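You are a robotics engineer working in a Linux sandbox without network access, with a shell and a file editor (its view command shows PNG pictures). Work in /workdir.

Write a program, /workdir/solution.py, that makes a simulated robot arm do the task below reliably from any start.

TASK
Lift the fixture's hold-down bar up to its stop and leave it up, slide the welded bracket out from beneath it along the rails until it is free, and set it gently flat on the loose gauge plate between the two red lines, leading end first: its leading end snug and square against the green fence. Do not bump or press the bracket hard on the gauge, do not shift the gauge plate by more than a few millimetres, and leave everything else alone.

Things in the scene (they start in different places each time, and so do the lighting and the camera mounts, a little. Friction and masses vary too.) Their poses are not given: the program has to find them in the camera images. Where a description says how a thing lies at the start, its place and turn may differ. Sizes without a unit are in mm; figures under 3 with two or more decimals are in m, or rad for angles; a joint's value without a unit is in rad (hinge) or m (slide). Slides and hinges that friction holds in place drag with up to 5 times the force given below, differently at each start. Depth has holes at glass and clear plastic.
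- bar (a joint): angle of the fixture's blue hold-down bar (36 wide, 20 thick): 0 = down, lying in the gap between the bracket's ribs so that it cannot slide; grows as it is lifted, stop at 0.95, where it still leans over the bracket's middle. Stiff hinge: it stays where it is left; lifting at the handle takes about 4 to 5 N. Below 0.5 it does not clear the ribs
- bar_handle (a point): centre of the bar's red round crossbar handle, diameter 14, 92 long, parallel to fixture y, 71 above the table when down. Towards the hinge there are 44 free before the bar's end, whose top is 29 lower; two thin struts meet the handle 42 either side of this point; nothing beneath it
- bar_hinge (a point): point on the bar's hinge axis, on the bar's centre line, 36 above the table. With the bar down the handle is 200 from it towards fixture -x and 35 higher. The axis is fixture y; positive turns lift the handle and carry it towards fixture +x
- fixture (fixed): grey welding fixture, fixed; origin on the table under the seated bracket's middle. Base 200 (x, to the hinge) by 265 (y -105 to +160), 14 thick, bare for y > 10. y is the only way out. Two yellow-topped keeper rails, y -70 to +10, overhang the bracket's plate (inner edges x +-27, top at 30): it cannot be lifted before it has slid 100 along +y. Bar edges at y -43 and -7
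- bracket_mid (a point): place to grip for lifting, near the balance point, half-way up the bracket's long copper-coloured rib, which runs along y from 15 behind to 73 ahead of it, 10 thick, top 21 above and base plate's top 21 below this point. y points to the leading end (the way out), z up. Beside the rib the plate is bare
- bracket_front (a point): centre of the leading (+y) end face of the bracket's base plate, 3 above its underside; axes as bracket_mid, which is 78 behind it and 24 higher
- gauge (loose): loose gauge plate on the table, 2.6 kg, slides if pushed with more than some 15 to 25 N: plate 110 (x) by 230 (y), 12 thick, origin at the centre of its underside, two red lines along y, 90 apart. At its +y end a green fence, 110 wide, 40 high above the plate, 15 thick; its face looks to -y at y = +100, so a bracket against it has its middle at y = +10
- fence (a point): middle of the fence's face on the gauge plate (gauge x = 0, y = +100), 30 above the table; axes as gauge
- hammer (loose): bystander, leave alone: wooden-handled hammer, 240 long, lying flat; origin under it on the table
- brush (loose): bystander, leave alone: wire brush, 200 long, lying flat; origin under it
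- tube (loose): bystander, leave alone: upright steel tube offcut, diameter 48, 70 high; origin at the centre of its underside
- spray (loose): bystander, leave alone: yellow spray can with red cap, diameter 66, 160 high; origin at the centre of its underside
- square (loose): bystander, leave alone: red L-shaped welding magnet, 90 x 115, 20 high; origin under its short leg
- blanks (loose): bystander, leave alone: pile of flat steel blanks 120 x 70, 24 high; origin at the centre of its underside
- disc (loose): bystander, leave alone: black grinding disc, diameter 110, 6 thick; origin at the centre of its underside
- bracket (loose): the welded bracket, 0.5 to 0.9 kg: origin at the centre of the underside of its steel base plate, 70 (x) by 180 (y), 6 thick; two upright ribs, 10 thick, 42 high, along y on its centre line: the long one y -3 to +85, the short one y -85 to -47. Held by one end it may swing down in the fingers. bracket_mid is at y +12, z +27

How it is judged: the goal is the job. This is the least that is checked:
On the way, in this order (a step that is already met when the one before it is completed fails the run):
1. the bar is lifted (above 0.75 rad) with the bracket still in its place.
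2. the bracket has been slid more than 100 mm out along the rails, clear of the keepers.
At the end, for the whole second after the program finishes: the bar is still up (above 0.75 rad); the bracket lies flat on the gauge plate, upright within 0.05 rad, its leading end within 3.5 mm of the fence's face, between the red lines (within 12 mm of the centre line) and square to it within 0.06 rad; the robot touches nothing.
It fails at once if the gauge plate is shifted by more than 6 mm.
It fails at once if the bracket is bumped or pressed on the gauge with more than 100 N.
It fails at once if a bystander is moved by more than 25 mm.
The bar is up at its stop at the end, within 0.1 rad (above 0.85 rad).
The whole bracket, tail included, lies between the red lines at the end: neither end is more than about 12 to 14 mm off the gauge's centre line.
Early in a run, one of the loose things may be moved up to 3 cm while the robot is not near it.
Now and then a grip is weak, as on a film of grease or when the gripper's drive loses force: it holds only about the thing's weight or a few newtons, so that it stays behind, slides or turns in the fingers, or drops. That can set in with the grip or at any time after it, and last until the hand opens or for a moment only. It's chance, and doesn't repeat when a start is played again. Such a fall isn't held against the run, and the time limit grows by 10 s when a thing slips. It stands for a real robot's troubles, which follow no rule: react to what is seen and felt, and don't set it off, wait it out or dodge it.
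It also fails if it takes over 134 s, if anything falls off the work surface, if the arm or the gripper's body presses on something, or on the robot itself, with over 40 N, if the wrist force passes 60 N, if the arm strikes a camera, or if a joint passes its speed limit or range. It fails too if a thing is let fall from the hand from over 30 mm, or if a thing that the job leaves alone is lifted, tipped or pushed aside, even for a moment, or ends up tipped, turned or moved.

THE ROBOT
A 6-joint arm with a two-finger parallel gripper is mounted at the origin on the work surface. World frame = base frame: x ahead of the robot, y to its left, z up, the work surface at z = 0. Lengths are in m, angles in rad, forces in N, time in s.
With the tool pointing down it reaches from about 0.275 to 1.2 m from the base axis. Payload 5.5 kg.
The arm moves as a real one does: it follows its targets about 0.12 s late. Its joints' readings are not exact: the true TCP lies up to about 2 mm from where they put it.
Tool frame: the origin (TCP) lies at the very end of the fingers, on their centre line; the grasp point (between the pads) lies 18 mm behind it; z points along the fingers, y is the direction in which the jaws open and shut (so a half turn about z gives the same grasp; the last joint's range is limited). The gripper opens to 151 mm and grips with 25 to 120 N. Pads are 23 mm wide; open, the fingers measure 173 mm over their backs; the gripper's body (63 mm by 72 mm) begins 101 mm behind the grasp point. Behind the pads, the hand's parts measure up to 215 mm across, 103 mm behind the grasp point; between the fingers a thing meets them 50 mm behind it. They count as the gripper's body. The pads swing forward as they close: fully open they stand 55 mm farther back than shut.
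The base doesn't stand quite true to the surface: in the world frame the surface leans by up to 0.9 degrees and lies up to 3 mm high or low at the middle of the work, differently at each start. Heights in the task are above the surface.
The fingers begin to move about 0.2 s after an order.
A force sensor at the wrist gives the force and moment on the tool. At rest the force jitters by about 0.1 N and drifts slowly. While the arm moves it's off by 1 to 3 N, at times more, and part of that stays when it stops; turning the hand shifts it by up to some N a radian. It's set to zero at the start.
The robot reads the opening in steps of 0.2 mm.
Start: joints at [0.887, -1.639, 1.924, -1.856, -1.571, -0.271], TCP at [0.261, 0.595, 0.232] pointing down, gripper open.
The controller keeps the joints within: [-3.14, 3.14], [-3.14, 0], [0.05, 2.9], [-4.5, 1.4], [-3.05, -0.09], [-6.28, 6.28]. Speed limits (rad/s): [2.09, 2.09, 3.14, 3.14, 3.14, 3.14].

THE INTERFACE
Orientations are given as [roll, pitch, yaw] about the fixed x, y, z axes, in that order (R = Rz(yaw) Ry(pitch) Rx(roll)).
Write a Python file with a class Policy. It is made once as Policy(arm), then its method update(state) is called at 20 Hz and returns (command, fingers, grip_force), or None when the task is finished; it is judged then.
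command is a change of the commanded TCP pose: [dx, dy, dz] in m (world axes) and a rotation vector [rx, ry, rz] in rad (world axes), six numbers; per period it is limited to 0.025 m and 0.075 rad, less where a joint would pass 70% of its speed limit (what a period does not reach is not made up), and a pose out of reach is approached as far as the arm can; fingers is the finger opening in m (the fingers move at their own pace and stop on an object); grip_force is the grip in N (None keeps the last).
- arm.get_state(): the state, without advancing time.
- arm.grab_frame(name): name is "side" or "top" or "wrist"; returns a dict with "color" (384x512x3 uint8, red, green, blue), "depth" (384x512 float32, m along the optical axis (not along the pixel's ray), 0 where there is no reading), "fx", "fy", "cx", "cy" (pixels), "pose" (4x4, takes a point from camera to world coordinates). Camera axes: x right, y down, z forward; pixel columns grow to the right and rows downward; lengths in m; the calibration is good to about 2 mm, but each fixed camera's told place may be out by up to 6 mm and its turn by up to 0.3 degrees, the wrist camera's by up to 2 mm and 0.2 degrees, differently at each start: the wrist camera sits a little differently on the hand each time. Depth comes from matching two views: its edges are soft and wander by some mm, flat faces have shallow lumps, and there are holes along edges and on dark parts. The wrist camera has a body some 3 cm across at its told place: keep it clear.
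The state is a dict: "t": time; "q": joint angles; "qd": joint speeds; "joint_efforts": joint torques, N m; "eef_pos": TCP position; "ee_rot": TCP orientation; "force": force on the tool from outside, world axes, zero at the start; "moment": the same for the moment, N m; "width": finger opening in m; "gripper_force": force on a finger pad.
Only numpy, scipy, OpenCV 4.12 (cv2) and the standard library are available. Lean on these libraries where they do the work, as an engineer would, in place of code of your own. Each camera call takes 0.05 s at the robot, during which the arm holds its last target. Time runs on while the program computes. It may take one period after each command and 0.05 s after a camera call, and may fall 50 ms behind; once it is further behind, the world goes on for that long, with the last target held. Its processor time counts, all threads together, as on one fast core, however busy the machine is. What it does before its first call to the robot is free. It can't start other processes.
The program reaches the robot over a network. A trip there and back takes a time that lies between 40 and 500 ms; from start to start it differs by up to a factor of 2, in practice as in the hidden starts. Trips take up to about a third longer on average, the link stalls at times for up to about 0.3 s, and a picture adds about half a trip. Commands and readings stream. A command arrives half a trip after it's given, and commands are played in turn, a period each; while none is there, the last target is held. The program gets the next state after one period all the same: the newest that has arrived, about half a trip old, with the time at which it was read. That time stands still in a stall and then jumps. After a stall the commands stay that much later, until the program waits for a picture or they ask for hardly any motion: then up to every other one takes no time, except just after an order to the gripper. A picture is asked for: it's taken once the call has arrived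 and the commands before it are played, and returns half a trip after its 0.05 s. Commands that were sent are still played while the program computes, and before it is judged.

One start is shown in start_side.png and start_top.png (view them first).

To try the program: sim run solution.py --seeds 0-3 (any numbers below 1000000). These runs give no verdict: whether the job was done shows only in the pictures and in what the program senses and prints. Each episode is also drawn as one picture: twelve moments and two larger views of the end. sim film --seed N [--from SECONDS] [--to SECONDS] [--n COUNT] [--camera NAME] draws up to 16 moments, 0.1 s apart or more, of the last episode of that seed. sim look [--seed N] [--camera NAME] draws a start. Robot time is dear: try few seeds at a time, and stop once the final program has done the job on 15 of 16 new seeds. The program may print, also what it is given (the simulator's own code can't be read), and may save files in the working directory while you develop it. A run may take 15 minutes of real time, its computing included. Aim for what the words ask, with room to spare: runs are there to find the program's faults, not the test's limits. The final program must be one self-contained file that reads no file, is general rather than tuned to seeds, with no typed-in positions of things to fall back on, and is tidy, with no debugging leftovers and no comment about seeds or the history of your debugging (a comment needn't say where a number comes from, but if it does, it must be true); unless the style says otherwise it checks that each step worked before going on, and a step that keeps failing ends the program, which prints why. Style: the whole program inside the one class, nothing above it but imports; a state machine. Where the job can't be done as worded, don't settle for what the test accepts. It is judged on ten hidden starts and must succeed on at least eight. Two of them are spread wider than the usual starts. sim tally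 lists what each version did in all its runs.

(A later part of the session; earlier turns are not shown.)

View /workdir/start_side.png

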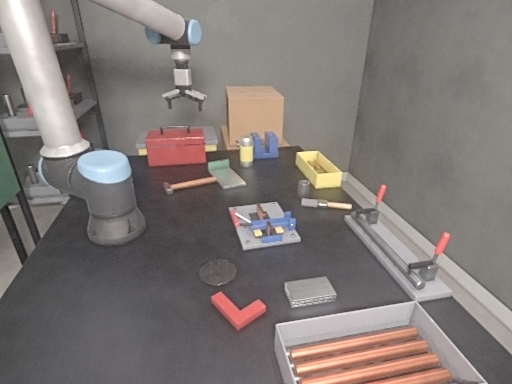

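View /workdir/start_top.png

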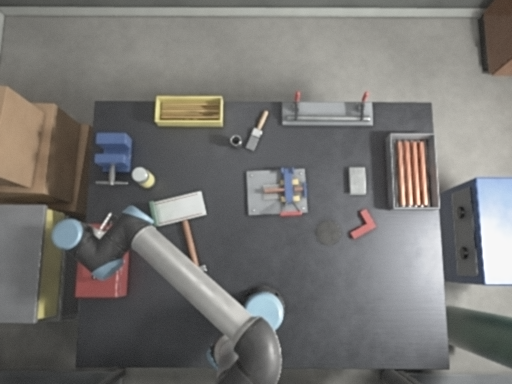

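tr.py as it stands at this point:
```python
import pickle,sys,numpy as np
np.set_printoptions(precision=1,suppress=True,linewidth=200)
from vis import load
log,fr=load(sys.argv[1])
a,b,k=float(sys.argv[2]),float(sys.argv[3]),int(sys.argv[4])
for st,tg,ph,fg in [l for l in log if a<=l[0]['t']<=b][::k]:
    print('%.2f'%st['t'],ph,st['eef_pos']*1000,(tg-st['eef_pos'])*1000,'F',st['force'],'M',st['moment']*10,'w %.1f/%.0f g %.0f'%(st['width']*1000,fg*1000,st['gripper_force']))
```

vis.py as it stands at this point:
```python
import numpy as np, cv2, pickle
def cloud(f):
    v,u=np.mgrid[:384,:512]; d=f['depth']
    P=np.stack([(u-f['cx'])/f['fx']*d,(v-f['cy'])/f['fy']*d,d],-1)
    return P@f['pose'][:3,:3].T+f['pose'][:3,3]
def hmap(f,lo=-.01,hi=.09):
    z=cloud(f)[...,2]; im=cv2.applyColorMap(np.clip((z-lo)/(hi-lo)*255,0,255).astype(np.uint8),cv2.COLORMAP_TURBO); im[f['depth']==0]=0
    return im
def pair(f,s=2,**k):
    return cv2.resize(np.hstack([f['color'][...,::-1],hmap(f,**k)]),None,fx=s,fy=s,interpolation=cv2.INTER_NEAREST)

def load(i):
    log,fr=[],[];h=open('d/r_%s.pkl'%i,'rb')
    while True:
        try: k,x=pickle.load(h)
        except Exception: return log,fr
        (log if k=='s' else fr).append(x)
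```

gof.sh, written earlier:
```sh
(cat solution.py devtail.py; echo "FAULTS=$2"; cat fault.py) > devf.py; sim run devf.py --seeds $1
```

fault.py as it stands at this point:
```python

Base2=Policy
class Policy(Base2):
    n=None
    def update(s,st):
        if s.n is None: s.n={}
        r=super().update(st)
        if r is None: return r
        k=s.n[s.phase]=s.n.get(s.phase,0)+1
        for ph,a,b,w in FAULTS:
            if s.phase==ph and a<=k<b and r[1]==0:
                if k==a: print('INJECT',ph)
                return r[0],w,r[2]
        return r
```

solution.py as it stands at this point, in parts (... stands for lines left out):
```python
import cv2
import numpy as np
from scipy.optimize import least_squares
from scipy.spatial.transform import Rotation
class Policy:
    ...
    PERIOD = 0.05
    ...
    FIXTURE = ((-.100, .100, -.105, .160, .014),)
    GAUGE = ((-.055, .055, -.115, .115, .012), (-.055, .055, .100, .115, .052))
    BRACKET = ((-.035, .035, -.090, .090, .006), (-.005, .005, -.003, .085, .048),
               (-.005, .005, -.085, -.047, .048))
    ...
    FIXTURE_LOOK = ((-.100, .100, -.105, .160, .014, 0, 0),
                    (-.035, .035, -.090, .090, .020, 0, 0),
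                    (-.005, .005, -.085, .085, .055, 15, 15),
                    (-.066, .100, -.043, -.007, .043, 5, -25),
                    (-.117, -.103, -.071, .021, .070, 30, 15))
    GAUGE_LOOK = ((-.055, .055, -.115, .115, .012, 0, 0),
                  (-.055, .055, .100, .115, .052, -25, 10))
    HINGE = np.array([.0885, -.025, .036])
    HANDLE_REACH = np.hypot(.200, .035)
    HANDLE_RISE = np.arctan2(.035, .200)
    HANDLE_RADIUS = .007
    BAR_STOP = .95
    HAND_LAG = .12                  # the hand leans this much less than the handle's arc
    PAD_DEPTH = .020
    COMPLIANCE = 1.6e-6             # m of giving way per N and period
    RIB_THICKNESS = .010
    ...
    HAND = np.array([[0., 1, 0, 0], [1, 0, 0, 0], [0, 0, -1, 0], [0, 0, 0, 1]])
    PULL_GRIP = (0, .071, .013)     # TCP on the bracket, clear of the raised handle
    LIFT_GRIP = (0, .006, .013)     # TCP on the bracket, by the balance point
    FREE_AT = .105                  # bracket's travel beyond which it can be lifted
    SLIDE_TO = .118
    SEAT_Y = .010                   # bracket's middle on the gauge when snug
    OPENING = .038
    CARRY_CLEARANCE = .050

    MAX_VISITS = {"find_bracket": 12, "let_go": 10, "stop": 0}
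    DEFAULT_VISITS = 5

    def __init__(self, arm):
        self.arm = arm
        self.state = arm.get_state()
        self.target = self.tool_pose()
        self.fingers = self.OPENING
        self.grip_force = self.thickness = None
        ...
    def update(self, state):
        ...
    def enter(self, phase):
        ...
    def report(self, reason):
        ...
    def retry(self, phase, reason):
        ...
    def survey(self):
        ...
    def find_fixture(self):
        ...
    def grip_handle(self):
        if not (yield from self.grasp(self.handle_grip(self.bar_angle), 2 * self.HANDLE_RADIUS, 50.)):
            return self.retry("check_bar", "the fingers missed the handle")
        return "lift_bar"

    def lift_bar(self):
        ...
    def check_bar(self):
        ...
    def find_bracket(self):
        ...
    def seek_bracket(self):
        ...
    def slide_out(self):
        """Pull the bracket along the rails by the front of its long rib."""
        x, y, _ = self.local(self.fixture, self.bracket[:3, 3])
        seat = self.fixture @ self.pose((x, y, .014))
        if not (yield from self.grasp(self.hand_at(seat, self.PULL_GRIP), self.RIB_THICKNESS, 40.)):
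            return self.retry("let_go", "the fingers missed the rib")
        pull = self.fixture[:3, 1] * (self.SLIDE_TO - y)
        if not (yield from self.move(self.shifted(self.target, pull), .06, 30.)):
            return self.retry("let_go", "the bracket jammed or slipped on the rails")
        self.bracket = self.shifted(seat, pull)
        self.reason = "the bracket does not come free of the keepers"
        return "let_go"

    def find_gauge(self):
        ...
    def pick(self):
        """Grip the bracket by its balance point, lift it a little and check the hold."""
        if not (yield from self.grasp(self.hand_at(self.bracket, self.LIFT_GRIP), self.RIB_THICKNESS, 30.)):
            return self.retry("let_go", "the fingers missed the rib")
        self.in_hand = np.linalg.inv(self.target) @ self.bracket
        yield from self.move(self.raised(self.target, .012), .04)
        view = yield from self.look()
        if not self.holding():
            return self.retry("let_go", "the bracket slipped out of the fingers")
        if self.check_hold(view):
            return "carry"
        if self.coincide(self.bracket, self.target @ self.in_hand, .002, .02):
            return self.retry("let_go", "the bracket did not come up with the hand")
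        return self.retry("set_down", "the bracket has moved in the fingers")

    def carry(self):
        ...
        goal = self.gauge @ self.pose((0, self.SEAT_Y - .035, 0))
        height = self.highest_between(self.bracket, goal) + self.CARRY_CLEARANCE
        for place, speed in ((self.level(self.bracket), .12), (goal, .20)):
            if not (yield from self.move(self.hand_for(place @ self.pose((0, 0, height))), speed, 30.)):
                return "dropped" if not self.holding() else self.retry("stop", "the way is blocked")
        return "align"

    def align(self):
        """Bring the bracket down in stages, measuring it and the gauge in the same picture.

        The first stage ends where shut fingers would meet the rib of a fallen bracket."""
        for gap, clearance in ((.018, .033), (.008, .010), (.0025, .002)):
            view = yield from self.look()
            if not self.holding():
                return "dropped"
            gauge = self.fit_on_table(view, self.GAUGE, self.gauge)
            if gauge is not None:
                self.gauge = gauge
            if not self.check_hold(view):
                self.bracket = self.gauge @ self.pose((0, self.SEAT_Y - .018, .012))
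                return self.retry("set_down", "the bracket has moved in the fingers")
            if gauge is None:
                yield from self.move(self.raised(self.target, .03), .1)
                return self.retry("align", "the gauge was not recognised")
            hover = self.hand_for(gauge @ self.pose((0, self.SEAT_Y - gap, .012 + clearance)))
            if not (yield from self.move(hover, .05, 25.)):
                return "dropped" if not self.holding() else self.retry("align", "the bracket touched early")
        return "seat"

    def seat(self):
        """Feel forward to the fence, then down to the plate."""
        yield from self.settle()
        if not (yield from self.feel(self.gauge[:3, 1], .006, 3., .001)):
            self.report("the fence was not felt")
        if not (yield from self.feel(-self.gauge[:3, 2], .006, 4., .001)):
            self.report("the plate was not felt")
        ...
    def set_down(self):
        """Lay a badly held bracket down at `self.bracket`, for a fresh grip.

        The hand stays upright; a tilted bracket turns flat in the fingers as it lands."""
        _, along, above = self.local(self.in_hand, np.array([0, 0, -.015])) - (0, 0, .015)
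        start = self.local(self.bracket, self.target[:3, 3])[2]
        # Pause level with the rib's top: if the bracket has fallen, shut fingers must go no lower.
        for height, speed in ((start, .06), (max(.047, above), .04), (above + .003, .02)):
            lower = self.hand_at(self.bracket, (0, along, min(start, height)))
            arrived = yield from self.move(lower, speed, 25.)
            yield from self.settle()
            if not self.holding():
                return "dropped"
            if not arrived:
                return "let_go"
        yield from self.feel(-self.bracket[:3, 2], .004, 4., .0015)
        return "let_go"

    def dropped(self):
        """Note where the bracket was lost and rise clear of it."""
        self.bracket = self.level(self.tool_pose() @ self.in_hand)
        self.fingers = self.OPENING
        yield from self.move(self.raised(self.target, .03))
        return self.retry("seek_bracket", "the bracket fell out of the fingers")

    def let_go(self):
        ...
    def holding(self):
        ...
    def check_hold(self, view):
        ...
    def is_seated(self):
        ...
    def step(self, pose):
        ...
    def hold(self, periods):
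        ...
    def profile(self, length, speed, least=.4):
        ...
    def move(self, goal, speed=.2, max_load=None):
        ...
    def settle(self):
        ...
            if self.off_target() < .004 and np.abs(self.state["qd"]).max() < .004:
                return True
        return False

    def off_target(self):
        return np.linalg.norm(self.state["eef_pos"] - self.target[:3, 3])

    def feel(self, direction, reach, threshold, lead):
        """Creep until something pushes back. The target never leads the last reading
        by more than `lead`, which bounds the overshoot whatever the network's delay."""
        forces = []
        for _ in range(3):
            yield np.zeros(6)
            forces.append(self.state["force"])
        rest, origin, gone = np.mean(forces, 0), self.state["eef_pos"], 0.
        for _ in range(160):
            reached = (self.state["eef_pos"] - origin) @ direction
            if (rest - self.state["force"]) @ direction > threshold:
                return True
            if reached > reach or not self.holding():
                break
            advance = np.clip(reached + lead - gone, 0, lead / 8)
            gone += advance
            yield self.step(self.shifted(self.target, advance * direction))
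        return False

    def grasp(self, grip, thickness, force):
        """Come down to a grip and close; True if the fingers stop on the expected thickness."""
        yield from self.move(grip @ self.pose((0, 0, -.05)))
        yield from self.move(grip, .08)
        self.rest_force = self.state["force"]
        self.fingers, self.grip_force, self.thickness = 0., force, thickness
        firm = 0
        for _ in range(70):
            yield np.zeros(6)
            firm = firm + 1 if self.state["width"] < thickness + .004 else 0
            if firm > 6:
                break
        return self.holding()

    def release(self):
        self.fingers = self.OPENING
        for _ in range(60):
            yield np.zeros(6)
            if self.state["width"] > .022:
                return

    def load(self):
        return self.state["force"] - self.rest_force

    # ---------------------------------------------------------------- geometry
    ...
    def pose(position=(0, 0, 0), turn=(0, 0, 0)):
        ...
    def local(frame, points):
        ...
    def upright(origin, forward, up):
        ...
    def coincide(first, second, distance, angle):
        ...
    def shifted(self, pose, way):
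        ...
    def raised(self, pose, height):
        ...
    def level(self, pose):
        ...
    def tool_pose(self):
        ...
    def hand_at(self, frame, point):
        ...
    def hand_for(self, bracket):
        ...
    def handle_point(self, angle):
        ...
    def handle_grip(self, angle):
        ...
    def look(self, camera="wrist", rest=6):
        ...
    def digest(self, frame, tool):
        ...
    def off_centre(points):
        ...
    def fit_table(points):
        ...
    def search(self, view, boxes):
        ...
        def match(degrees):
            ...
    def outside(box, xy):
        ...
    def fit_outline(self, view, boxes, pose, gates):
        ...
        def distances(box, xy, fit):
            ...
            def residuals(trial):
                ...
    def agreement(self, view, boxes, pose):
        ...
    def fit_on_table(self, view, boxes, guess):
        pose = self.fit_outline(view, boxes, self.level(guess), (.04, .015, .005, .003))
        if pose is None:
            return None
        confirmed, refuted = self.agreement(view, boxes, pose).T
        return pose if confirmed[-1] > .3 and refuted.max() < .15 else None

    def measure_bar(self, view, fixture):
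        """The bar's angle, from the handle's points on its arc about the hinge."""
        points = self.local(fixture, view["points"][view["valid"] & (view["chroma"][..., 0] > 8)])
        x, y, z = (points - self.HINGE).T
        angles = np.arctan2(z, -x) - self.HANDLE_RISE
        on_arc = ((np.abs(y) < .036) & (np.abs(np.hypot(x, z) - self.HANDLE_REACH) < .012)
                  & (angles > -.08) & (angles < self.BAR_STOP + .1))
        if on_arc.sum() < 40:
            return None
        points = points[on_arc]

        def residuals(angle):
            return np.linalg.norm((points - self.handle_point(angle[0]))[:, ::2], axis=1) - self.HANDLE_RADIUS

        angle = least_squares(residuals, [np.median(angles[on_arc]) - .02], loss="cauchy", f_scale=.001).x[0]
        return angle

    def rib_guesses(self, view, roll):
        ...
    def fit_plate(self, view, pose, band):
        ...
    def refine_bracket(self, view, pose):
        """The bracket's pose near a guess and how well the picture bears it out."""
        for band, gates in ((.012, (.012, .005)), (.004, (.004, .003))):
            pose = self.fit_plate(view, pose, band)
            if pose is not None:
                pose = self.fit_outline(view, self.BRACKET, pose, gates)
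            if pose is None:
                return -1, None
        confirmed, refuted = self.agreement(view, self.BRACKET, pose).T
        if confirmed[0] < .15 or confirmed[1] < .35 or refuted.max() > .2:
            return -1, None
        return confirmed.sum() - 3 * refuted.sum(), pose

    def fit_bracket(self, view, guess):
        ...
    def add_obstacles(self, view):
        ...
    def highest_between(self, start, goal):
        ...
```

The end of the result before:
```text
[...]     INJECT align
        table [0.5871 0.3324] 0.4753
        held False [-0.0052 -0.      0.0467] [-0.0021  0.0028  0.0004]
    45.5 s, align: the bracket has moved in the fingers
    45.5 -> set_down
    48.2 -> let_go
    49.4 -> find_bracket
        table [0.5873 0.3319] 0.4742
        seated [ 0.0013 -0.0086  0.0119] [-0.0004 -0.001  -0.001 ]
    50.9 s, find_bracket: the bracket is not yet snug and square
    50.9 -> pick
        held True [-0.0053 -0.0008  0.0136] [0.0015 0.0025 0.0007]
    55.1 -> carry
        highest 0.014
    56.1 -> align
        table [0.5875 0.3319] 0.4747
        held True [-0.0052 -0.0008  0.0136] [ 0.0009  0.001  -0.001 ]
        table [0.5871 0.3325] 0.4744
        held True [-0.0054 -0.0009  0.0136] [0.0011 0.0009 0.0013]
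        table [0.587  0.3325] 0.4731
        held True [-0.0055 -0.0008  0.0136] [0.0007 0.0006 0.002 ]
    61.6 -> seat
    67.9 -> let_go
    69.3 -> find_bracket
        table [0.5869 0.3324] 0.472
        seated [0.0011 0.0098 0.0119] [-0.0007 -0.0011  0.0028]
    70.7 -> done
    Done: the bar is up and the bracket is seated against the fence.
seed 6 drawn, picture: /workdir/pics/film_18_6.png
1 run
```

```bash
cd /workdir; python3 - <<'E'
s=open('fault.py').read()
s=s.replace("        k=s.n[s.phase]=s.n.get(s.phase,0)+1\n","""        k=s.n[s.phase]=s.n.get(s.phase,0)+1
        if s.phase=='align' and s.target[2,3]-s.gauge[2,3]<.056 or 'low' in s.n:
            s.n['low']=s.n.get('low',0)+1
            if s.n['low']<4 and 'low' in FAULTS[0]: print('INJECT low'); return r[0],.0115,r[2]
""")
open('fault.py','w').write(s)
E
bash gof.sh 7 "[('low',0,0,0)]" | tee o.txt; python3 tr.py $(grep ID o.txt | awk '{print $2}') 35 50 2 | grep -E "align|set_down" | tail -60
```

```text
seed 7: stopped at 47.41 s: the force at the wrist passed 60 N (47.41 s, 1.93 s of it while the program computed)
  peaks (forces smoothed over 0.04 s; joint_speed as a share of its limit): {'wrist_N': 61.0, 'joint_speed': 0.4}
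  printed:
    ID 142895
        search (array([ 0.5756, -0.2541]), np.float64(-0.105))
    0.6 -> find_fixture
        table [ 0.564  -0.2496] -0.1057
        bar 0.0368
    5.9 -> grip_handle
    8.9 -> lift_bar
    17.9 -> check_bar
        bar 0.9458
    22.0 -> find_bracket
    25.0 -> slide_out
    30.2 -> let_go
    31.5 -> find_bracket
    33.3 -> find_gauge
        search (array([0.4707, 0.3059]), np.float64(0.175))
    34.2 -> pick
        held True [-0.0053 -0.0008  0.014 ] [0.0018 0.0007 0.0025]
    39.2 -> carry
        highest 0.0327
    42.7 -> align
        table [0.4655 0.3052] 0.1661
        held True [-0.0056 -0.0008  0.014 ] [0.0006 0.0028 0.0063]
        table [0.4657 0.3057] 0.1694
        held True [-0.0056 -0.0009  0.0139] [-0.0003  0.0023  0.0038]
    INJECT low
    INJECT low
    INJECT low
seed 7 drawn, picture: /workdir/pics/film_19_7.png
1 run
42.77 align [491.5 214.5  96.6] [-17.   71.3   1.2] F [-1.   2.8 -8.8] M [0.6 0.4 0. ] w 8.8/0 g 30
42.88 align [486.9 232.8  96.8] [-12.5  53.    1.1] F [-1.6  0.  -6.9] M [ 1.2  0.5 -0.1] w 8.8/0 g 30
42.99 align [482.8 249.3  96.9] [-8.4 36.5  1. ] F [ 0.1  0.6 -8.4] M [1.5 0.7 0.2] w 8.8/0 g 30
43.99 align [473.7 285.6  97.1] [ 0.4  0.8 -0.6] F [-0.5  0.3 -8.2] M [0.2 0.3 0.1] w 8.8/0 g 30
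44.08 align [473.7 285.6  97.1] [-0.2  2.1 -3.5] F [-0.6  0.3 -8.4] M [ 0.2  0.3 -0. ] w 8.8/0 g 30
44.22 align [473.7 285.6  97.1] [-1.   3.9 -7.3] F [-0.3  0.3 -8.4] M [ 0.2  0.2 -0. ] w 8.8/0 g 30
44.28 align [473.7 285.6  97.1] [ -2.    5.7 -11.4] F [-0.5  0.4 -8.4] M [ 0.1  0.2 -0. ] w 8.8/0 g 30
44.37 align [473.7 285.6  97.1] [ -2.9   7.6 -15.4] F [-0.6  0.4 -8.4] M [0.1 0.2 0.1] w 8.8/0 g 30
44.47 align [473.7 285.6  97.1] [ -3.8   9.5 -19.5] F [-0.6  0.3 -8.3] M [0.2 0.2 0.1] w 8.8/0 g 30
44.59 align [473.7 285.6  97.1] [ -4.7  11.4 -23.5] F [-0.4  0.3 -8.3] M [0.1 0.2 0. ] w 8.8/0 g 30
44.71 align [473.6 286.   96.4] [ -5.5  12.8 -26.8] F [-0.4 -0.1 -8.3] M [-0.3  0.  -0. ] w 8.8/0 g 30
44.79 align [473.2 286.8  94.7] [ -6.   13.8 -29. ] F [-0.1  0.5 -8.3] M [-0.2  0.1 -0.1] w 8.8/0 g 30
44.91 align [472.4 288.5  90.9] [ -5.7  13.4 -28.1] F [-0.6  0.8 -8.2] M [-0.   0.2  0. ] w 8.8/0 g 30
45.00 align [471.5 290.1  87.4] [ -5.2  12.4 -25.8] F [-0.6  0.5 -8.8] M [0.  0.2 0.1] w 8.8/0 g 30
45.11 align [470.5 292.1  83. ] [ -4.2  10.4 -21.5] F [-0.3  0.2 -8.2] M [0.1 0.4 0. ] w 8.8/0 g 30
45.21 align [469.6 294.   79. ] [ -3.3   8.5 -17.4] F [ 0.   0.5 -8.3] M [0.  0.3 0.2] w 8.8/0 g 30
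45.31 align [468.7 295.9  74.9] [ -2.4   6.7 -13.4] F [-0.5  0.9 -7.9] M [0.1 0.3 0. ] w 8.8/0 g 30
46.35 align [465.5 302.4  60.9] [ 0.7  1.1 -1.3] F [-0.4  0.4 -8.4] M [0.  0.5 0. ] w 8.8/0 g 30
46.42 align [465.5 302.4  60.9] [ 0.5  2.7 -4.9] F [-0.3  0.2 -8.3] M [0.1 0.5 0.1] w 8.8/0 g 30
46.52 align [465.5 302.4  60.9] [ 0.2  4.6 -8.8] F [-0.3  0.2 -8.1] M [ 0.1  0.4 -0. ] w 8.8/0 g 30
46.65 align [465.5 302.4  60.9] [  0.    6.4 -12.8] F [-0.1  0.4 -8.3] M [ 0.1  0.5 -0.1] w 8.8/0 g 30
46.74 align [465.5 302.4  60.9] [ -0.2   8.2 -16.7] F [-0.3  0.2 -8.3] M [ 0.   0.4 -0. ] w 8.8/0 g 30
46.84 align [465.5 302.4  60.9] [ -0.4   9.8 -20.4] F [-0.2  0.3 -8.3] M [0.  0.4 0.1] w 8.8/0 g 30
46.95 align [465.6 302.7  60.2] [ -0.5  10.4 -21.7] F [-0.7 -0.  -7.8] M [-0.5  0.4 -0.1] w 8.8/0 g 30
47.02 align [465.5 303.4  58.8] [ -0.5   9.7 -20.3] F [-0.6  0.2 -7.5] M [-0.3  0.3  0. ] w 8.8/0 g 30
47.12 align [465.3 305.   55.2] [ -0.2   8.1 -16.6] F [-2.6  0.1 -2.2] M [-1.4  3.7  0.1] w 10.4/0 g 0
```

```bash
cd /workdir; python3 - <<'E'
s=open('solution.py').read()
def rep(a,b):
    global s
    assert s.count(a)==1,(a,s.count(a)); s=s.replace(a,b)
def block(a,b,new):
    global s
    i=s.index(a);j=s.index(b);s=s[:i]+new+s[j:]
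block("    def align(","    def seat(",'''    def align(self):
        """Bring the bracket down in stages, measuring it and the gauge in the same picture."""
        for gap, clearance in ((.010, .033), (.006, .010), (.0025, .002)):
            view = yield from self.look()
            if not self.holding():
                return "dropped"
            gauge = self.fit_on_table(view, self.GAUGE, self.gauge)
            if gauge is not None:
                self.gauge = gauge
            plate = self.gauge @ self.pose((0, self.SEAT_Y, .012))
            if not self.check_hold(view):
                self.bracket = plate @ self.pose((0, -.015, 0))
                return self.retry("set_down", "the bracket has moved in the fingers")
            if gauge is None:
                yield from self.move(self.raised(self.target, .03), .1)
                return self.retry("align", "the gauge was not recognised")
            if not (yield from self.lower(self.hand_for(plate @ self.pose((0, -gap, clearance))), plate, 5.)):
                if not self.holding():
                    return "dropped"
                yield from self.move(self.raised(self.target, .004))
                return self.retry("align", "the bracket touched down early")
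        return "seat"

''')
block('''        start = self.local(self.bracket, self.target''','''    def dropped(''','''        yield from self.lower(self.hand_at(self.bracket, (0, along, above - .001)), self.bracket, 14.)
        return "let_go" if self.holding() else "dropped"

''')
block("    def feel(","    def grasp(",'''    def feel(self, direction, reach, threshold, lead):
        """Creep along; True if something pushes back within reach.

        The target never leads the last reading by more than `lead`, which bounds
        the overshoot whatever the network's delay."""
        forces = []
        for _ in range(3):
            yield np.zeros(6)
            forces.append(self.state["force"])
        rest, origin, gone = np.mean(forces, 0), self.state["eef_pos"], 0.
        for _ in range(240):
            reached = (self.state["eef_pos"] - origin) @ direction
            if (rest - self.state["force"]) @ direction > threshold:
                return True
            if reached > reach - lead / 3 or not self.holding():
                break
            advance = np.clip(min(reached + lead, reach) - gone, 0, lead / 9)
            gone += advance
            yield self.step(self.shifted(self.target, advance * direction))
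        return False

    def lower(self, goal, support, threshold):
        """Lower the held bracket towards a support; False if it touches or is lost on the way.

        The hand creeps once it could press on a bracket that has slipped down."""
        up = support[:3, 2]
        start, end = (self.local(support, pose[:3, 3])[2] for pose in (self.target, goal))
        creep = max(0, min(start, self.CREEP_BELOW) - end)
        if not (yield from self.move(self.shifted(goal, max(creep, start - end) * up), .05, 25.)):
            return False
        if start > self.CREEP_BELOW + .001:
            yield from self.move(self.shifted(goal, creep * up), .05, 25.)
            if creep > .001:
                yield from self.settle()
        if creep > .001 and (yield from self.feel(-up, creep, threshold, .0035)):
            return False
        return self.holding()

''')
rep("    CARRY_CLEARANCE = .050\n","    CARRY_CLEARANCE = .050\n    CREEP_BELOW = .047              # TCP over a support, about level with the top of a rib\n    RIB_FORCE = 28.\n    HANDLE_FORCE = 50.\n")
rep("self.RIB_THICKNESS, 40.","self.RIB_THICKNESS, self.RIB_FORCE")
rep("self.RIB_THICKNESS, 30.","self.RIB_THICKNESS, self.RIB_FORCE")
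rep("self.HANDLE_RADIUS, 50.","self.HANDLE_RADIUS, self.HANDLE_FORCE")
open('solution.py','w').write(s)
E
sed -n '/def set_down/,/def let_go/p' solution.py
```

```text
    def set_down(self):
        """Lay a badly held bracket down at `self.bracket`, for a fresh grip.

        The hand stays upright; a tilted bracket turns flat in the fingers as it lands."""
        _, along, above = self.local(self.in_hand, np.array([0, 0, -.015])) - (0, 0, .015)
        yield from self.lower(self.hand_at(self.bracket, (0, along, above - .001)), self.bracket, 14.)
        return "let_go" if self.holding() else "dropped"

    def dropped(self):
        """Note where the bracket was lost and rise clear of it."""
        self.bracket = self.level(self.tool_pose() @ self.in_hand)
        self.fingers = self.OPENING
        yield from self.move(self.raised(self.target, .03))
        return self.retry("seek_bracket", "the bracket fell out of the fingers")

    def let_go(self):
```

```bash
cd /workdir; bash gof.sh 7 "[('low',0,0,0)]" | tee o.txt | tail -42; python3 tr.py $(grep ID o.txt | awk '{print $2}') 47 56 4 | grep -E "align|set_down" | tail -60
```

```text
    81.2 -> find_bracket
        table [0.4657 0.3052] 0.1692
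        seated [-0.0001 -0.0045  0.0119] [-0.0001  0.0001  0.0031]
    82.8 s, find_bracket: the bracket is not yet snug and square
    82.8 -> pick
        held True [-0.0056 -0.0008  0.014 ] [ 0.0011 -0.      0.0045]
    86.9 -> carry
        highest 0.014
    87.8 -> align
        table [0.4658 0.3053] 0.1682
        held True [-0.0054 -0.0011  0.014 ] [ 0.0011  0.0027 -0.0011]
        table None None
        held False [-0.0054 -0.0011  0.014 ] [ 0.0011  0.0027 -0.0011]
    91.4 s, align: the bracket has moved in the fingers
    91.4 -> set_down
    100.0 -> let_go
    101.3 -> find_bracket
        table [0.4654 0.3052] 0.1644
        seated [ 0.0002 -0.0056  0.0118] [ 0.0015 -0.      0.002 ]
    102.9 s, find_bracket: the bracket is not yet snug and square
    102.9 -> pick
        held False [-0.0057 -0.0006  0.0248] [-0.0019  0.0004  0.0066]
    107.0 s, pick: the bracket did not come up with the hand
    107.0 -> let_go
    108.3 -> find_bracket
        table [0.4657 0.3051] 0.1677
        seated [-0.0007 -0.005   0.0119] [-0.0003  0.0004  0.0033]
    109.9 s, find_bracket: the bracket is not yet snug and square
    109.9 -> pick
        held True [-0.0063 -0.0009  0.0139] [0.002  0.0015 0.0012]
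    114.0 -> carry
        highest 0.014
    114.9 -> align
        table [0.4659 0.3052] 0.1693
        held True [-0.0063 -0.001   0.0139] [ 0.0014  0.0007 -0.0007]
        table None None
        held True [-0.0063 -0.001   0.0139] [0.0007 0.0035 0.0028]
    119.0 s, align: the gauge was not recognised
    119.0 -> align
    Giving up: the gauge was not recognised.
seed 7 drawn, picture: /workdir/pics/film_20_7.png
1 run
47.18 set_down [465.  310.5  60.9] [ 0.7 -0.9  0.7] F [-0.4  0.3 -8.4] M [0.  0.6 0. ] w 8.8/0 g 28
47.36 set_down [465.  310.5  60.9] [ 0.6 -3.8  0.7] F [-0.3  0.3 -8.4] M [0.  0.5 0. ] w 8.8/0 g 28
47.57 set_down [465.  310.5  60.9] [ 0.6 -4.9  0.6] F [-0.3  0.3 -8.3] M [ 0.1  0.6 -0. ] w 8.8/0 g 28
47.81 set_down [465.  310.2  60.9] [ 0.6 -4.6 -0.5] F [-0.6  0.6 -8.2] M [0.6 0.6 0. ] w 8.8/0 g 28
48.01 set_down [464.9 308.   60.9] [ 0.7 -2.4 -2.1] F [-0.7  0.3 -8.4] M [0.2 0.5 0.1] w 8.8/0 g 28
48.20 set_down [464.9 305.7  60.9] [ 0.7 -0.1 -2.8] F [-0.6  0.4 -8.1] M [-0.5  0.4 -0.1] w 8.8/0 g 28
48.41 set_down [464.9 305.4  60.7] [ 0.7  0.2 -2.8] F [-0.4  0.6 -8.2] M [-0.   0.3  0.1] w 8.8/0 g 28
48.59 set_down [464.8 305.4  59.5] [ 0.8  0.2 -2.8] F [-0.4  0.3 -8.2] M [ 0.1  0.3 -0.1] w 8.8/0 g 28
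48.77 set_down [464.8 305.4  58. ] [ 0.8  0.2 -2.7] F [-0.4  0.5 -8.2] M [ 0.   0.2 -0. ] w 8.8/0 g 28
49.01 set_down [464.8 305.4  57.4] [ 0.8  0.2 -2.8] F [-0.4  0.3 -8.1] M [0.1 0.3 0.1] w 8.8/0 g 28
49.20 set_down [464.9 305.4  56.9] [ 0.8  0.2 -2.8] F [-0.3  0.2 -8.2] M [0.2 0.3 0. ] w 8.8/0 g 28
49.40 set_down [464.9 305.4  55.8] [ 0.8  0.2 -2.8] F [-0.3  0.3 -8. ] M [0.  0.3 0. ] w 8.8/0 g 28
49.57 set_down [464.9 305.4  54.5] [ 0.8  0.2 -2.8] F [-0.3  0.4 -8.3] M [ 0.1  0.3 -0.1] w 8.8/0 g 28
49.73 set_down [464.8 305.4  53.9] [ 0.8  0.2 -2.8] F [-0.3  0.4 -8.3] M [-0.   0.3  0. ] w 8.8/0 g 28
49.98 set_down [464.9 305.4  53.3] [ 0.8  0.2 -2.8] F [-0.   0.4 -8.2] M [ 0.1  0.2 -0.1] w 8.8/0 g 28
50.19 set_down [464.9 305.4  52.1] [ 0.8  0.2 -2.8] F [-0.3  0.1 -8.1] M [0.  0.3 0. ] w 8.8/0 g 28
50.41 set_down [464.9 305.5  50.8] [ 0.8  0.2 -2.8] F [-0.5  0.5 -8.1] M [ 0.   0.2 -0. ] w 8.8/0 g 28
50.58 set_down [464.9 305.5  50.4] [ 0.8  0.2 -2.8] F [-0.3  0.3 -8. ] M [ 0.1  0.3 -0. ] w 8.8/0 g 28
50.81 set_down [464.9 305.5  49.3] [ 0.8  0.2 -2.8] F [-0.4  0.3 -7.9] M [ 0.   0.2 -0. ] w 8.8/0 g 28
50.98 set_down [464.9 305.5  48.2] [ 0.8  0.2 -2.8] F [-0.5  0.3 -8.5] M [0.1 0.3 0. ] w 8.8/0 g 28
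51.14 set_down [464.9 305.5  47.3] [ 0.8  0.2 -2.8] F [-0.3  0.3 -8.2] M [-0.   0.3 -0. ] w 8.8/0 g 28
51.36 set_down [464.9 305.5  46.7] [ 0.8  0.2 -2.8] F [-0.2  0.3 -8.1] M [-0.1  0.4  0.1] w 8.8/0 g 28
51.58 set_down [464.9 305.5  45.6] [ 0.8  0.2 -2.8] F [-0.3  0.  -8. ] M [0.1 0.3 0. ] w 8.8/0 g 28
51.81 set_down [464.9 305.5  44.3] [ 0.8  0.2 -2.8] F [-0.3  0.3 -8.1] M [0.1 0.5 0. ] w 8.8/0 g 28
51.98 set_down [464.9 305.5  43.6] [ 0.8  0.2 -2.8] F [-0.3  0.5 -8. ] M [0.1 0.3 0. ] w 8.8/0 g 28
52.17 set_down [464.9 305.5  42.7] [ 0.8  0.2 -2.8] F [-0.5  0.7 -8.6] M [0.1 0.4 0.1] w 8.8/0 g 28
52.41 set_down [464.9 305.5  41.4] [ 0.8  0.2 -2.8] F [-0.6  0.  -8.3] M [0.1 0.4 0. ] w 8.8/0 g 28
52.60 set_down [465.  305.5  40.6] [ 0.8  0.2 -2.8] F [-0.5  0.2 -8.1] M [-0.   0.3 -0. ] w 8.8/0 g 28
52.81 set_down [465.  305.5  40. ] [ 0.8  0.2 -2.8] F [-0.8  0.2 -8.2] M [0.1 0.3 0. ] w 8.8/0 g 28
53.01 set_down [465.  305.6  39. ] [ 0.8  0.2 -2.8] F [-0.2  0.5 -8.5] M [0.  0.2 0. ] w 8.8/0 g 28
53.15 set_down [465.  305.6  38.1] [ 0.8  0.2 -2.8] F [-0.3  0.5 -8.5] M [-0.   0.3 -0. ] w 8.8/0 g 28
53.39 set_down [465.  305.6  37.1] [ 0.8  0.2 -2.8] F [-0.4  0.5 -8.2] M [-0.1  0.3 -0.1] w 8.8/0 g 28
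53.57 set_down [465.  305.6  36.5] [ 0.8  0.2 -2.8] F [-0.4  0.3 -8.1] M [ 0.   0.3 -0. ] w 8.8/0 g 28
53.80 set_down [465.  305.6  35.3] [ 0.8  0.2 -2.5] F [-0.4  0.2 -8.1] M [0.  0.3 0.2] w 8.8/0 g 28
54.00 set_down [465.  305.6  34.3] [ 0.8  0.2 -2.8] F [-0.2  0.5 -8.1] M [0.1 0.3 0.1] w 8.8/0 g 28
54.19 set_down [465.  305.6  33.4] [ 0.8  0.2 -2.8] F [-0.3  0.6 -8.3] M [ 0.1  0.3 -0. ] w 8.8/0 g 28
54.40 set_down [465.  305.6  32.9] [ 0.8  0.2 -2.8] F [-0.2  0.5 -8.1] M [0.1 0.3 0.1] w 8.8/0 g 28
54.59 set_down [465.  305.6  31.8] [ 0.8  0.2 -2.8] F [-0.4  0.1 -8.1] M [ 0.1  0.3 -0. ] w 8.8/0 g 28
54.77 set_down [465.  305.6  30.7] [ 0.8  0.2 -2.8] F [-0.2  0.2 -8.4] M [0.  0.3 0. ] w 8.8/0 g 28
54.99 set_down [465.  305.6  29.8] [ 0.8  0.2 -2.2] F [-0.4  0.1 -8.5] M [0.  0.3 0. ] w 8.8/0 g 28
55.21 set_down [465.  305.6  28.9] [ 0.8  0.2 -1.3] F [-0.4  0.3 -8.5] M [-0.   0.3 -0.1] w 8.8/0 g 28
55.39 set_down [465.1 305.6  28.2] [ 0.8  0.2 -0.6] F [-0.4  0.5 -8.1] M [ 0.   0.4 -0. ] w 8.8/0 g 28
```

```bash
cd /workdir; python3 - <<'E'
s=open('solution.py').read()
def rep(a,b):
    global s
    assert s.count(a)==1,(a,s.count(a)); s=s.replace(a,b)
rep('''            gauge = self.fit_on_table(view, self.GAUGE, self.gauge)
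            if gauge is not None:
                self.gauge = gauge
            plate = self.gauge @ self.pose((0, self.SEAT_Y, .012))
            if not self.check_hold(view):
''','''            firm = self.check_hold(self.without(view, self.GAUGE[1], self.gauge))
            found = self.measure_gauge(view, self.target @ self.in_hand)
            plate = self.gauge @ self.pose((0, self.SEAT_Y, .012))
            if not firm:
''')
rep('''            if gauge is None:
                yield from''','''            if not found:
                yield from''')
rep('''            gauge = self.fit_on_table(view, self.GAUGE, self.gauge)
            if gauge is None:
                return self.retry("find_bracket", "the gauge was not recognised")
            self.gauge = gauge
            if self.is_seated():
                return "done"
            return self.retry("pick", "the bracket is not yet snug and square")
''','''            if self.measure_gauge(view, bracket) and self.is_seated():
                return "done"
            return self.retry("pick", "the bracket is not seen snug and square against the fence")
''')
rep('''    def measure_bar(''','''    def without(self, view, box, pose):
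        """The view with the points on or just around a box of another thing struck out."""
        points = self.local(pose, view["points"])
        inside = (self.outside(box, points[..., :2]) < .003) & (np.abs(points[..., 2] - box[4]) < .006)
        return dict(view, valid=view["valid"] & ~inside)

    def measure_gauge(self, view, bracket):
        """Update the gauge's pose. The bracket's plate is left out: it may be level with the fence."""
        gauge = self.fit_on_table(self.without(view, self.BRACKET[0], bracket), self.GAUGE, self.gauge)
        if gauge is not None:
            self.gauge = gauge
        return gauge is not None

    def measure_bar(''')
rep("(.04, .015, .005, .003)","(.035, .015, .005, .003)")
rep("DEFAULT_VISITS = 5","DEFAULT_VISITS = 6")
open('solution.py','w').write(s)
E
cat > t3.py <<'E'
from vis import *
import sys,glob,time
from solution import Policy
from scipy.spatial.transform import Rotation as R
np.set_printoptions(precision=4,suppress=True,linewidth=200)
class P(Policy):
    def __init__(s): s.plane=s.camera_error=None
rng=np.random.default_rng(0)
def pert(T,a,b): return T@Policy.pose((*rng.uniform(-a,a,2),0),(0,0,rng.uniform(-b,b)))
for fn in sorted(glob.glob('d/r_*.pkl')):
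  log,fr=load(fn[4:-4]);p=P();out=[]
  for r in fr:
    v=p.digest(r['f'],r['tool']);p.target=r['tool']
    if r['phase']=='align':
        p.in_hand=r['in_hand'];p.gauge=r['gauge'];ok=p.check_hold(p.without(v,p.GAUGE[1],p.gauge));b=p.target@p.in_hand
        ok2=p.measure_gauge(v,b);g=p.gauge;bad=0
        for k in range(6):
            p.gauge=pert(g,.022,.09);bad+=not(p.measure_gauge(v,b) and p.coincide(g,p.gauge,.001,.008))
        out.append(f'A{int(ok)}{int(ok2)}:{bad}')
    if r['phase']=='find_fixture':
        g=p.fit_on_table(v,p.FIXTURE,r['fixture']);bad=0
        for k in range(12):
            h=p.fit_on_table(v,p.FIXTURE,pert(g,.022,.1));bad+=h is None or not p.coincide(g,h,.001,.005)
        out.append(f'F:{bad}')
    if r['phase']=='find_bracket':
        g=p.fit_bracket(v,r['bracket']);bad=0
        if g is None: out.append('Bnone');continue
        for k in range(4):
            h=p.fit_bracket(v,pert(g,.006*(k+1),.05));e=h is None or not p.coincide(g,h,.0015,.015);bad+=e
            if e: print('   ',None if h is None else (np.linalg.inv(g)@h)[:3,3])
        out.append(f'B:{bad}')
  print(fn,*out)
E
OMP_NUM_THREADS=1 python3 t3.py
```

```text
    [-0.0006  0.     -0.0002]
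d/r_142895.pkl F:0 B:0 B:0 A11:0 A11:0 B:0 A11:0 A11:0 A11:0 A11:0 B:0 A11:0 A11:0 B:1 B:0 A11:0 A11:0
d/r_154667.pkl F:0 B:0 B:0 A11:0 A11:0 A11:0 B:0
d/r_166169.pkl F:0 B:0 B:0 A11:0 A11:0 A11:0 B:0
d/r_170538.pkl F:0 B:0 B:0 B:0 Bnone B:0 B:0 A11:0 A11:0 A11:0 B:0
d/r_178053.pkl F:0 B:0 B:0 A11:0 A11:0 B:0
d/r_178769.pkl F:0 B:0 B:0 A11:0 A11:0 A11:0 B:0
d/r_184908.pkl F:0 B:0 B:0 A11:0 A11:0 A11:0 B:0
d/r_218488.pkl F:0 B:0 B:0 A11:0 A01:0 B:0 A11:0 A11:0 A11:0 B:0
```

```bash
cd /workdir; sed -i 's/refuted.max() > .2:/refuted.max() > .08:/' solution.py; cat > t4.py <<'E'
from vis import *
import sys,glob,time
from solution import Policy
np.set_printoptions(precision=4,suppress=True,linewidth=200)
class P(Policy):
    def __init__(s): s.plane=s.camera_error=None
for fn in sorted(glob.glob('d/r_*.pkl'))[1:6]:
  log,fr=load(fn[4:-4]);p=P();out=[]
  for r in fr:
    v=p.digest(r['f'],r['tool'])
    if r['phase'] not in('align','pick','find_bracket'): continue
    if r['phase']=='align': v=p.without(v,p.GAUGE[1],r['gauge'])
    g=p.fit_bracket(v,r['bracket'] if r['phase']=='find_bracket' else r['tool']@r['in_hand'])
    if g is None: continue
    res=''
    for d,a in [((0,y,0),0) for y in(-.03,-.018,-.013,.013,.018,.03)]+[((0,0,.015),0),((0,0,.03),0),((0,0,0),.2),((0,0,0),-.4)]:
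        h=p.fit_bracket(v,g@p.pose(d,(a,0,0)));res+='N' if h is None else '.' if p.coincide(g,h,.002,.02) else 'X'
    out.append(r['phase'][0]+':'+res)
  print(*out)
E
OMP_NUM_THREADS=1 python3 t4.py;  bash gof.sh 7 "[('low',0,0,0)]" | tee o.txt | grep -v -e '->'; python3 tr.py $(grep ID o.txt | awk '{print $2}') 47 52 3
```

```text
f:.........X f:.....X.... p:X......... a:X......... a:X......... a:X......... f:..........
f:.....X.... f:X....X.... p:X......... a:X......... a:X......... a:X......... f:.....X....
f:X........X f:X....X.... f:.....X.... p:X......... f:.....X.... p:X........X f:.....X.... p:X......... a:X......... a:X....X.... a:.......... f:.....X....
seed 7: ran (82.33 s, 2.73 s of it while the program computed)
  peaks (forces smoothed over 0.04 s; joint_speed as a share of its limit): {'wrist_N': 34.47, 'joint_speed': 0.4}
  printed:
    ID 142895
        search (array([ 0.5756, -0.2541]), np.float64(-0.105))
        table [ 0.5644 -0.2496] -0.1047
        bar 0.0373
        bar 0.9454
        search (array([0.4698, 0.3108]), np.float64(0.175))
        held True [-0.0044 -0.0006  0.0142] [0.0081 0.0021 0.0029]
        highest 0.0327
        held True [-0.0039 -0.0007  0.0146] [0.0198 0.0008 0.004 ]
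        table [0.466  0.3052] 0.1673
        held True [-0.0039 -0.0005  0.0146] [0.0197 0.0009 0.0056]
        table [0.4658 0.3058] 0.1686
    INJECT low
    INJECT low
    INJECT low
    49.2 s, align: the bracket touched down early
        held False [-0.0021 -0.0002  0.0444] [ 0.0188 -0.001   0.0049]
        table [0.4657 0.3059] 0.1658
    50.3 s, align: the bracket has moved in the fingers
        table [0.4659 0.3054] 0.1676
        seated [-0.0005 -0.004   0.0118] [0.0007 0.0009 0.0026]
    53.6 s, find_bracket: the bracket is not seen snug and square against the fence
        held True [-0.0062 -0.0005  0.0138] [-0.0005 -0.0006  0.003 ]
        highest 0.014
        held True [-0.0062 -0.0005  0.0138] [-0.0001  0.0004  0.0042]
        table [0.4661 0.3054] 0.1668
        held True [-0.0065 -0.0008  0.0137] [-0.      0.0012  0.002 ]
        table [0.4661 0.306 ] 0.171
        held True [-0.0063 -0.0006  0.0138] [-0.0007 -0.0001  0.002 ]
        table [0.4654 0.3059] 0.1645
        table [0.466  0.3063] 0.1686
        seated [0.0004 0.0108 0.0119] [ 0.0008  0.0012 -0.0047]
    Done: the bar is up and the bracket is seated against the fence.
seed 7 drawn, picture: /workdir/pics/film_21_7.png
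1 run
47.02 align [464.9 308.8  61.4] [-0.3  4.4  0.7] F [-0.4  0.3 -8.6] M [ 1.2  0.6 -0. ] w 8.8/0 g 28
47.18 align [464.9 308.7  61.4] [-0.3  4.8  0.7] F [-0.4  0.3 -8.4] M [ 1.2  0.6 -0. ] w 8.8/0 g 28
47.31 align [464.9 308.8  61.4] [-0.3  4.8 -0.1] F [-0.4  0.5 -8.2] M [1.1 0.5 0. ] w 8.8/0 g 28
47.49 align [464.6 309.8  61.5] [-0.1  3.8 -1.2] F [-0.1  0.  -8.4] M [0.9 0.5 0. ] w 8.8/0 g 28
47.62 align [464.3 311.3  61.5] [ 0.3  2.3 -2.4] F [-0.2  0.8 -8.5] M [ 1.3  0.4 -0. ] w 8.8/0 g 28
47.81 align [463.8 313.1  61.5] [ 0.7  0.4 -2.8] F [-0.5  0.5 -8.2] M [ 1.5  0.6 -0. ] w 8.8/0 g 28
47.96 align [463.8 313.3  61.3] [ 0.7  0.2 -2.8] F [-0.5  0.3 -8. ] M [ 1.2  0.6 -0. ] w 8.8/0 g 28
48.10 align [463.8 313.3  60.4] [ 0.8  0.2 -2.8] F [-0.2  0.6 -8.3] M [1.2 0.5 0. ] w 8.8/0 g 28
48.25 align [463.8 313.3  59.4] [ 0.8  0.2 -2.8] F [-0.6  0.6 -8.4] M [1.2 0.7 0.1] w 8.8/0 g 28
48.41 align [463.8 313.4  58.4] [ 0.8  0.2 -2.8] F [-0.4  0.6 -8.4] M [1.2 0.5 0. ] w 8.8/0 g 28
48.54 align [463.8 313.4  58. ] [ 0.8  0.2 -2.8] F [-0.2  0.4 -8.5] M [1.2 0.6 0. ] w 8.8/0 g 28
48.67 align [463.8 313.4  57.7] [ 0.8  0.2 -2.8] F [-0.   0.4 -8.2] M [ 1.1  0.5 -0. ] w 8.8/0 g 28
48.83 align [464.5 313.6  57.5] [ 0.   0.  -1.2] F [-0.5  0.4  0. ] M [0.5 0.4 0.1] w 11.5/0 g 0
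49.01 align [465.5 313.9  57.4] [-0.9 -0.3  0.7] F [-5.  -1.7 21.1] M [-6.6 18.3 -0.3] w 7.1/0 g 30
49.16 align [466.2 314.1  57.2] [-1.6 -0.5  1.7] F [-6.8 -2.3 30.1] M [-8.9 23.8 -0.4] w 7.1/0 g 31
49.28 align [466.5 314.2  57.2] [-1.9 -0.6  1.7] F [-7.  -2.1 32.4] M [-9.6 25.2 -0.5] w 7.1/0 g 31
49.45 set_down [466.6 314.2  57.2] [-1.9 -1.4  1.7] F [-4.7 -1.2 27.6] M [-5.8 16.3 -0.4] w 7.1/0 g 31
50.64 set_down [464.3 313.5  58.7] [ 0.8 -4.9  0.2] F [-1.3 -0.2 -1.3] M [-0.4  4.7 -0.1] w 6.9/0 g 28
50.79 set_down [464.3 313.5  58.7] [ 1.3 -9.   0.2] F [-1.6  0.1 -1.5] M [-0.4  4.6 -0.1] w 6.9/0 g 28
50.92 let_go [464.3 313.5  58.7] [ 1.3 -9.8  0.1] F [-1.5 -0.  -1.3] M [-0.3  4.5 -0. ] w 6.9/38 g 28
51.05 let_go [464.3 313.5  58.7] [ 1.3 -9.8  0.1] F [-1.1  0.2 -1.6] M [0.2 4.6 0. ] w 6.9/38 g 28
51.17 let_go [464.4 312.4  58.7] [ 1.2 -8.7  0.2] F [-0.5  1.  -2.9] M [4.8 0.8 0. ] w 6.9/38 g 28
51.34 let_go [464.8 308.1  58.6] [ 0.8 -4.4  0.2] F [-0.1  1.  -4.2] M [3.  0.5 0. ] w 6.9/38 g 28
51.51 let_go [465.2 304.4  58.5] [ 0.4 -0.7  0.3] F [-0.9  0.4 -3.8] M [ 0.8  0.2 -0. ] w 6.9/38 g 28
51.68 let_go [465.3 303.6  58.5] [0.3 0.1 0.3] F [-0.2  0.3  0.2] M [-0.1  0.3 -0.1] w 14.4/38 g 0
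51.82 let_go [465.6 303.7  58.8] [-0.1 -0.1 17.8] F [-0.5  0.3  0.2] M [-0.2  0.4 -0.2] w 35.8/38 g 0
51.97 let_go [465.6 303.7  58.8] [-0.3 -0.3 39.4] F [-0.   0.4 -0.1] M [-0.1  0.3 -0.1] w 38.0/38 g 0
Traceback (most recent call last):
  File "/workdir/t4.py", line 13, in <module>
    g=p.fit_bracket(v,r['bracket'] if r['phase']=='find_bracket' else r['tool']@r['in_hand'])
                                                                      ~~~~~~~~~^~~~~~~~~~~~~
TypeError: unsupported operand type(s) for @: 'NoneType' and 'NoneType'
```

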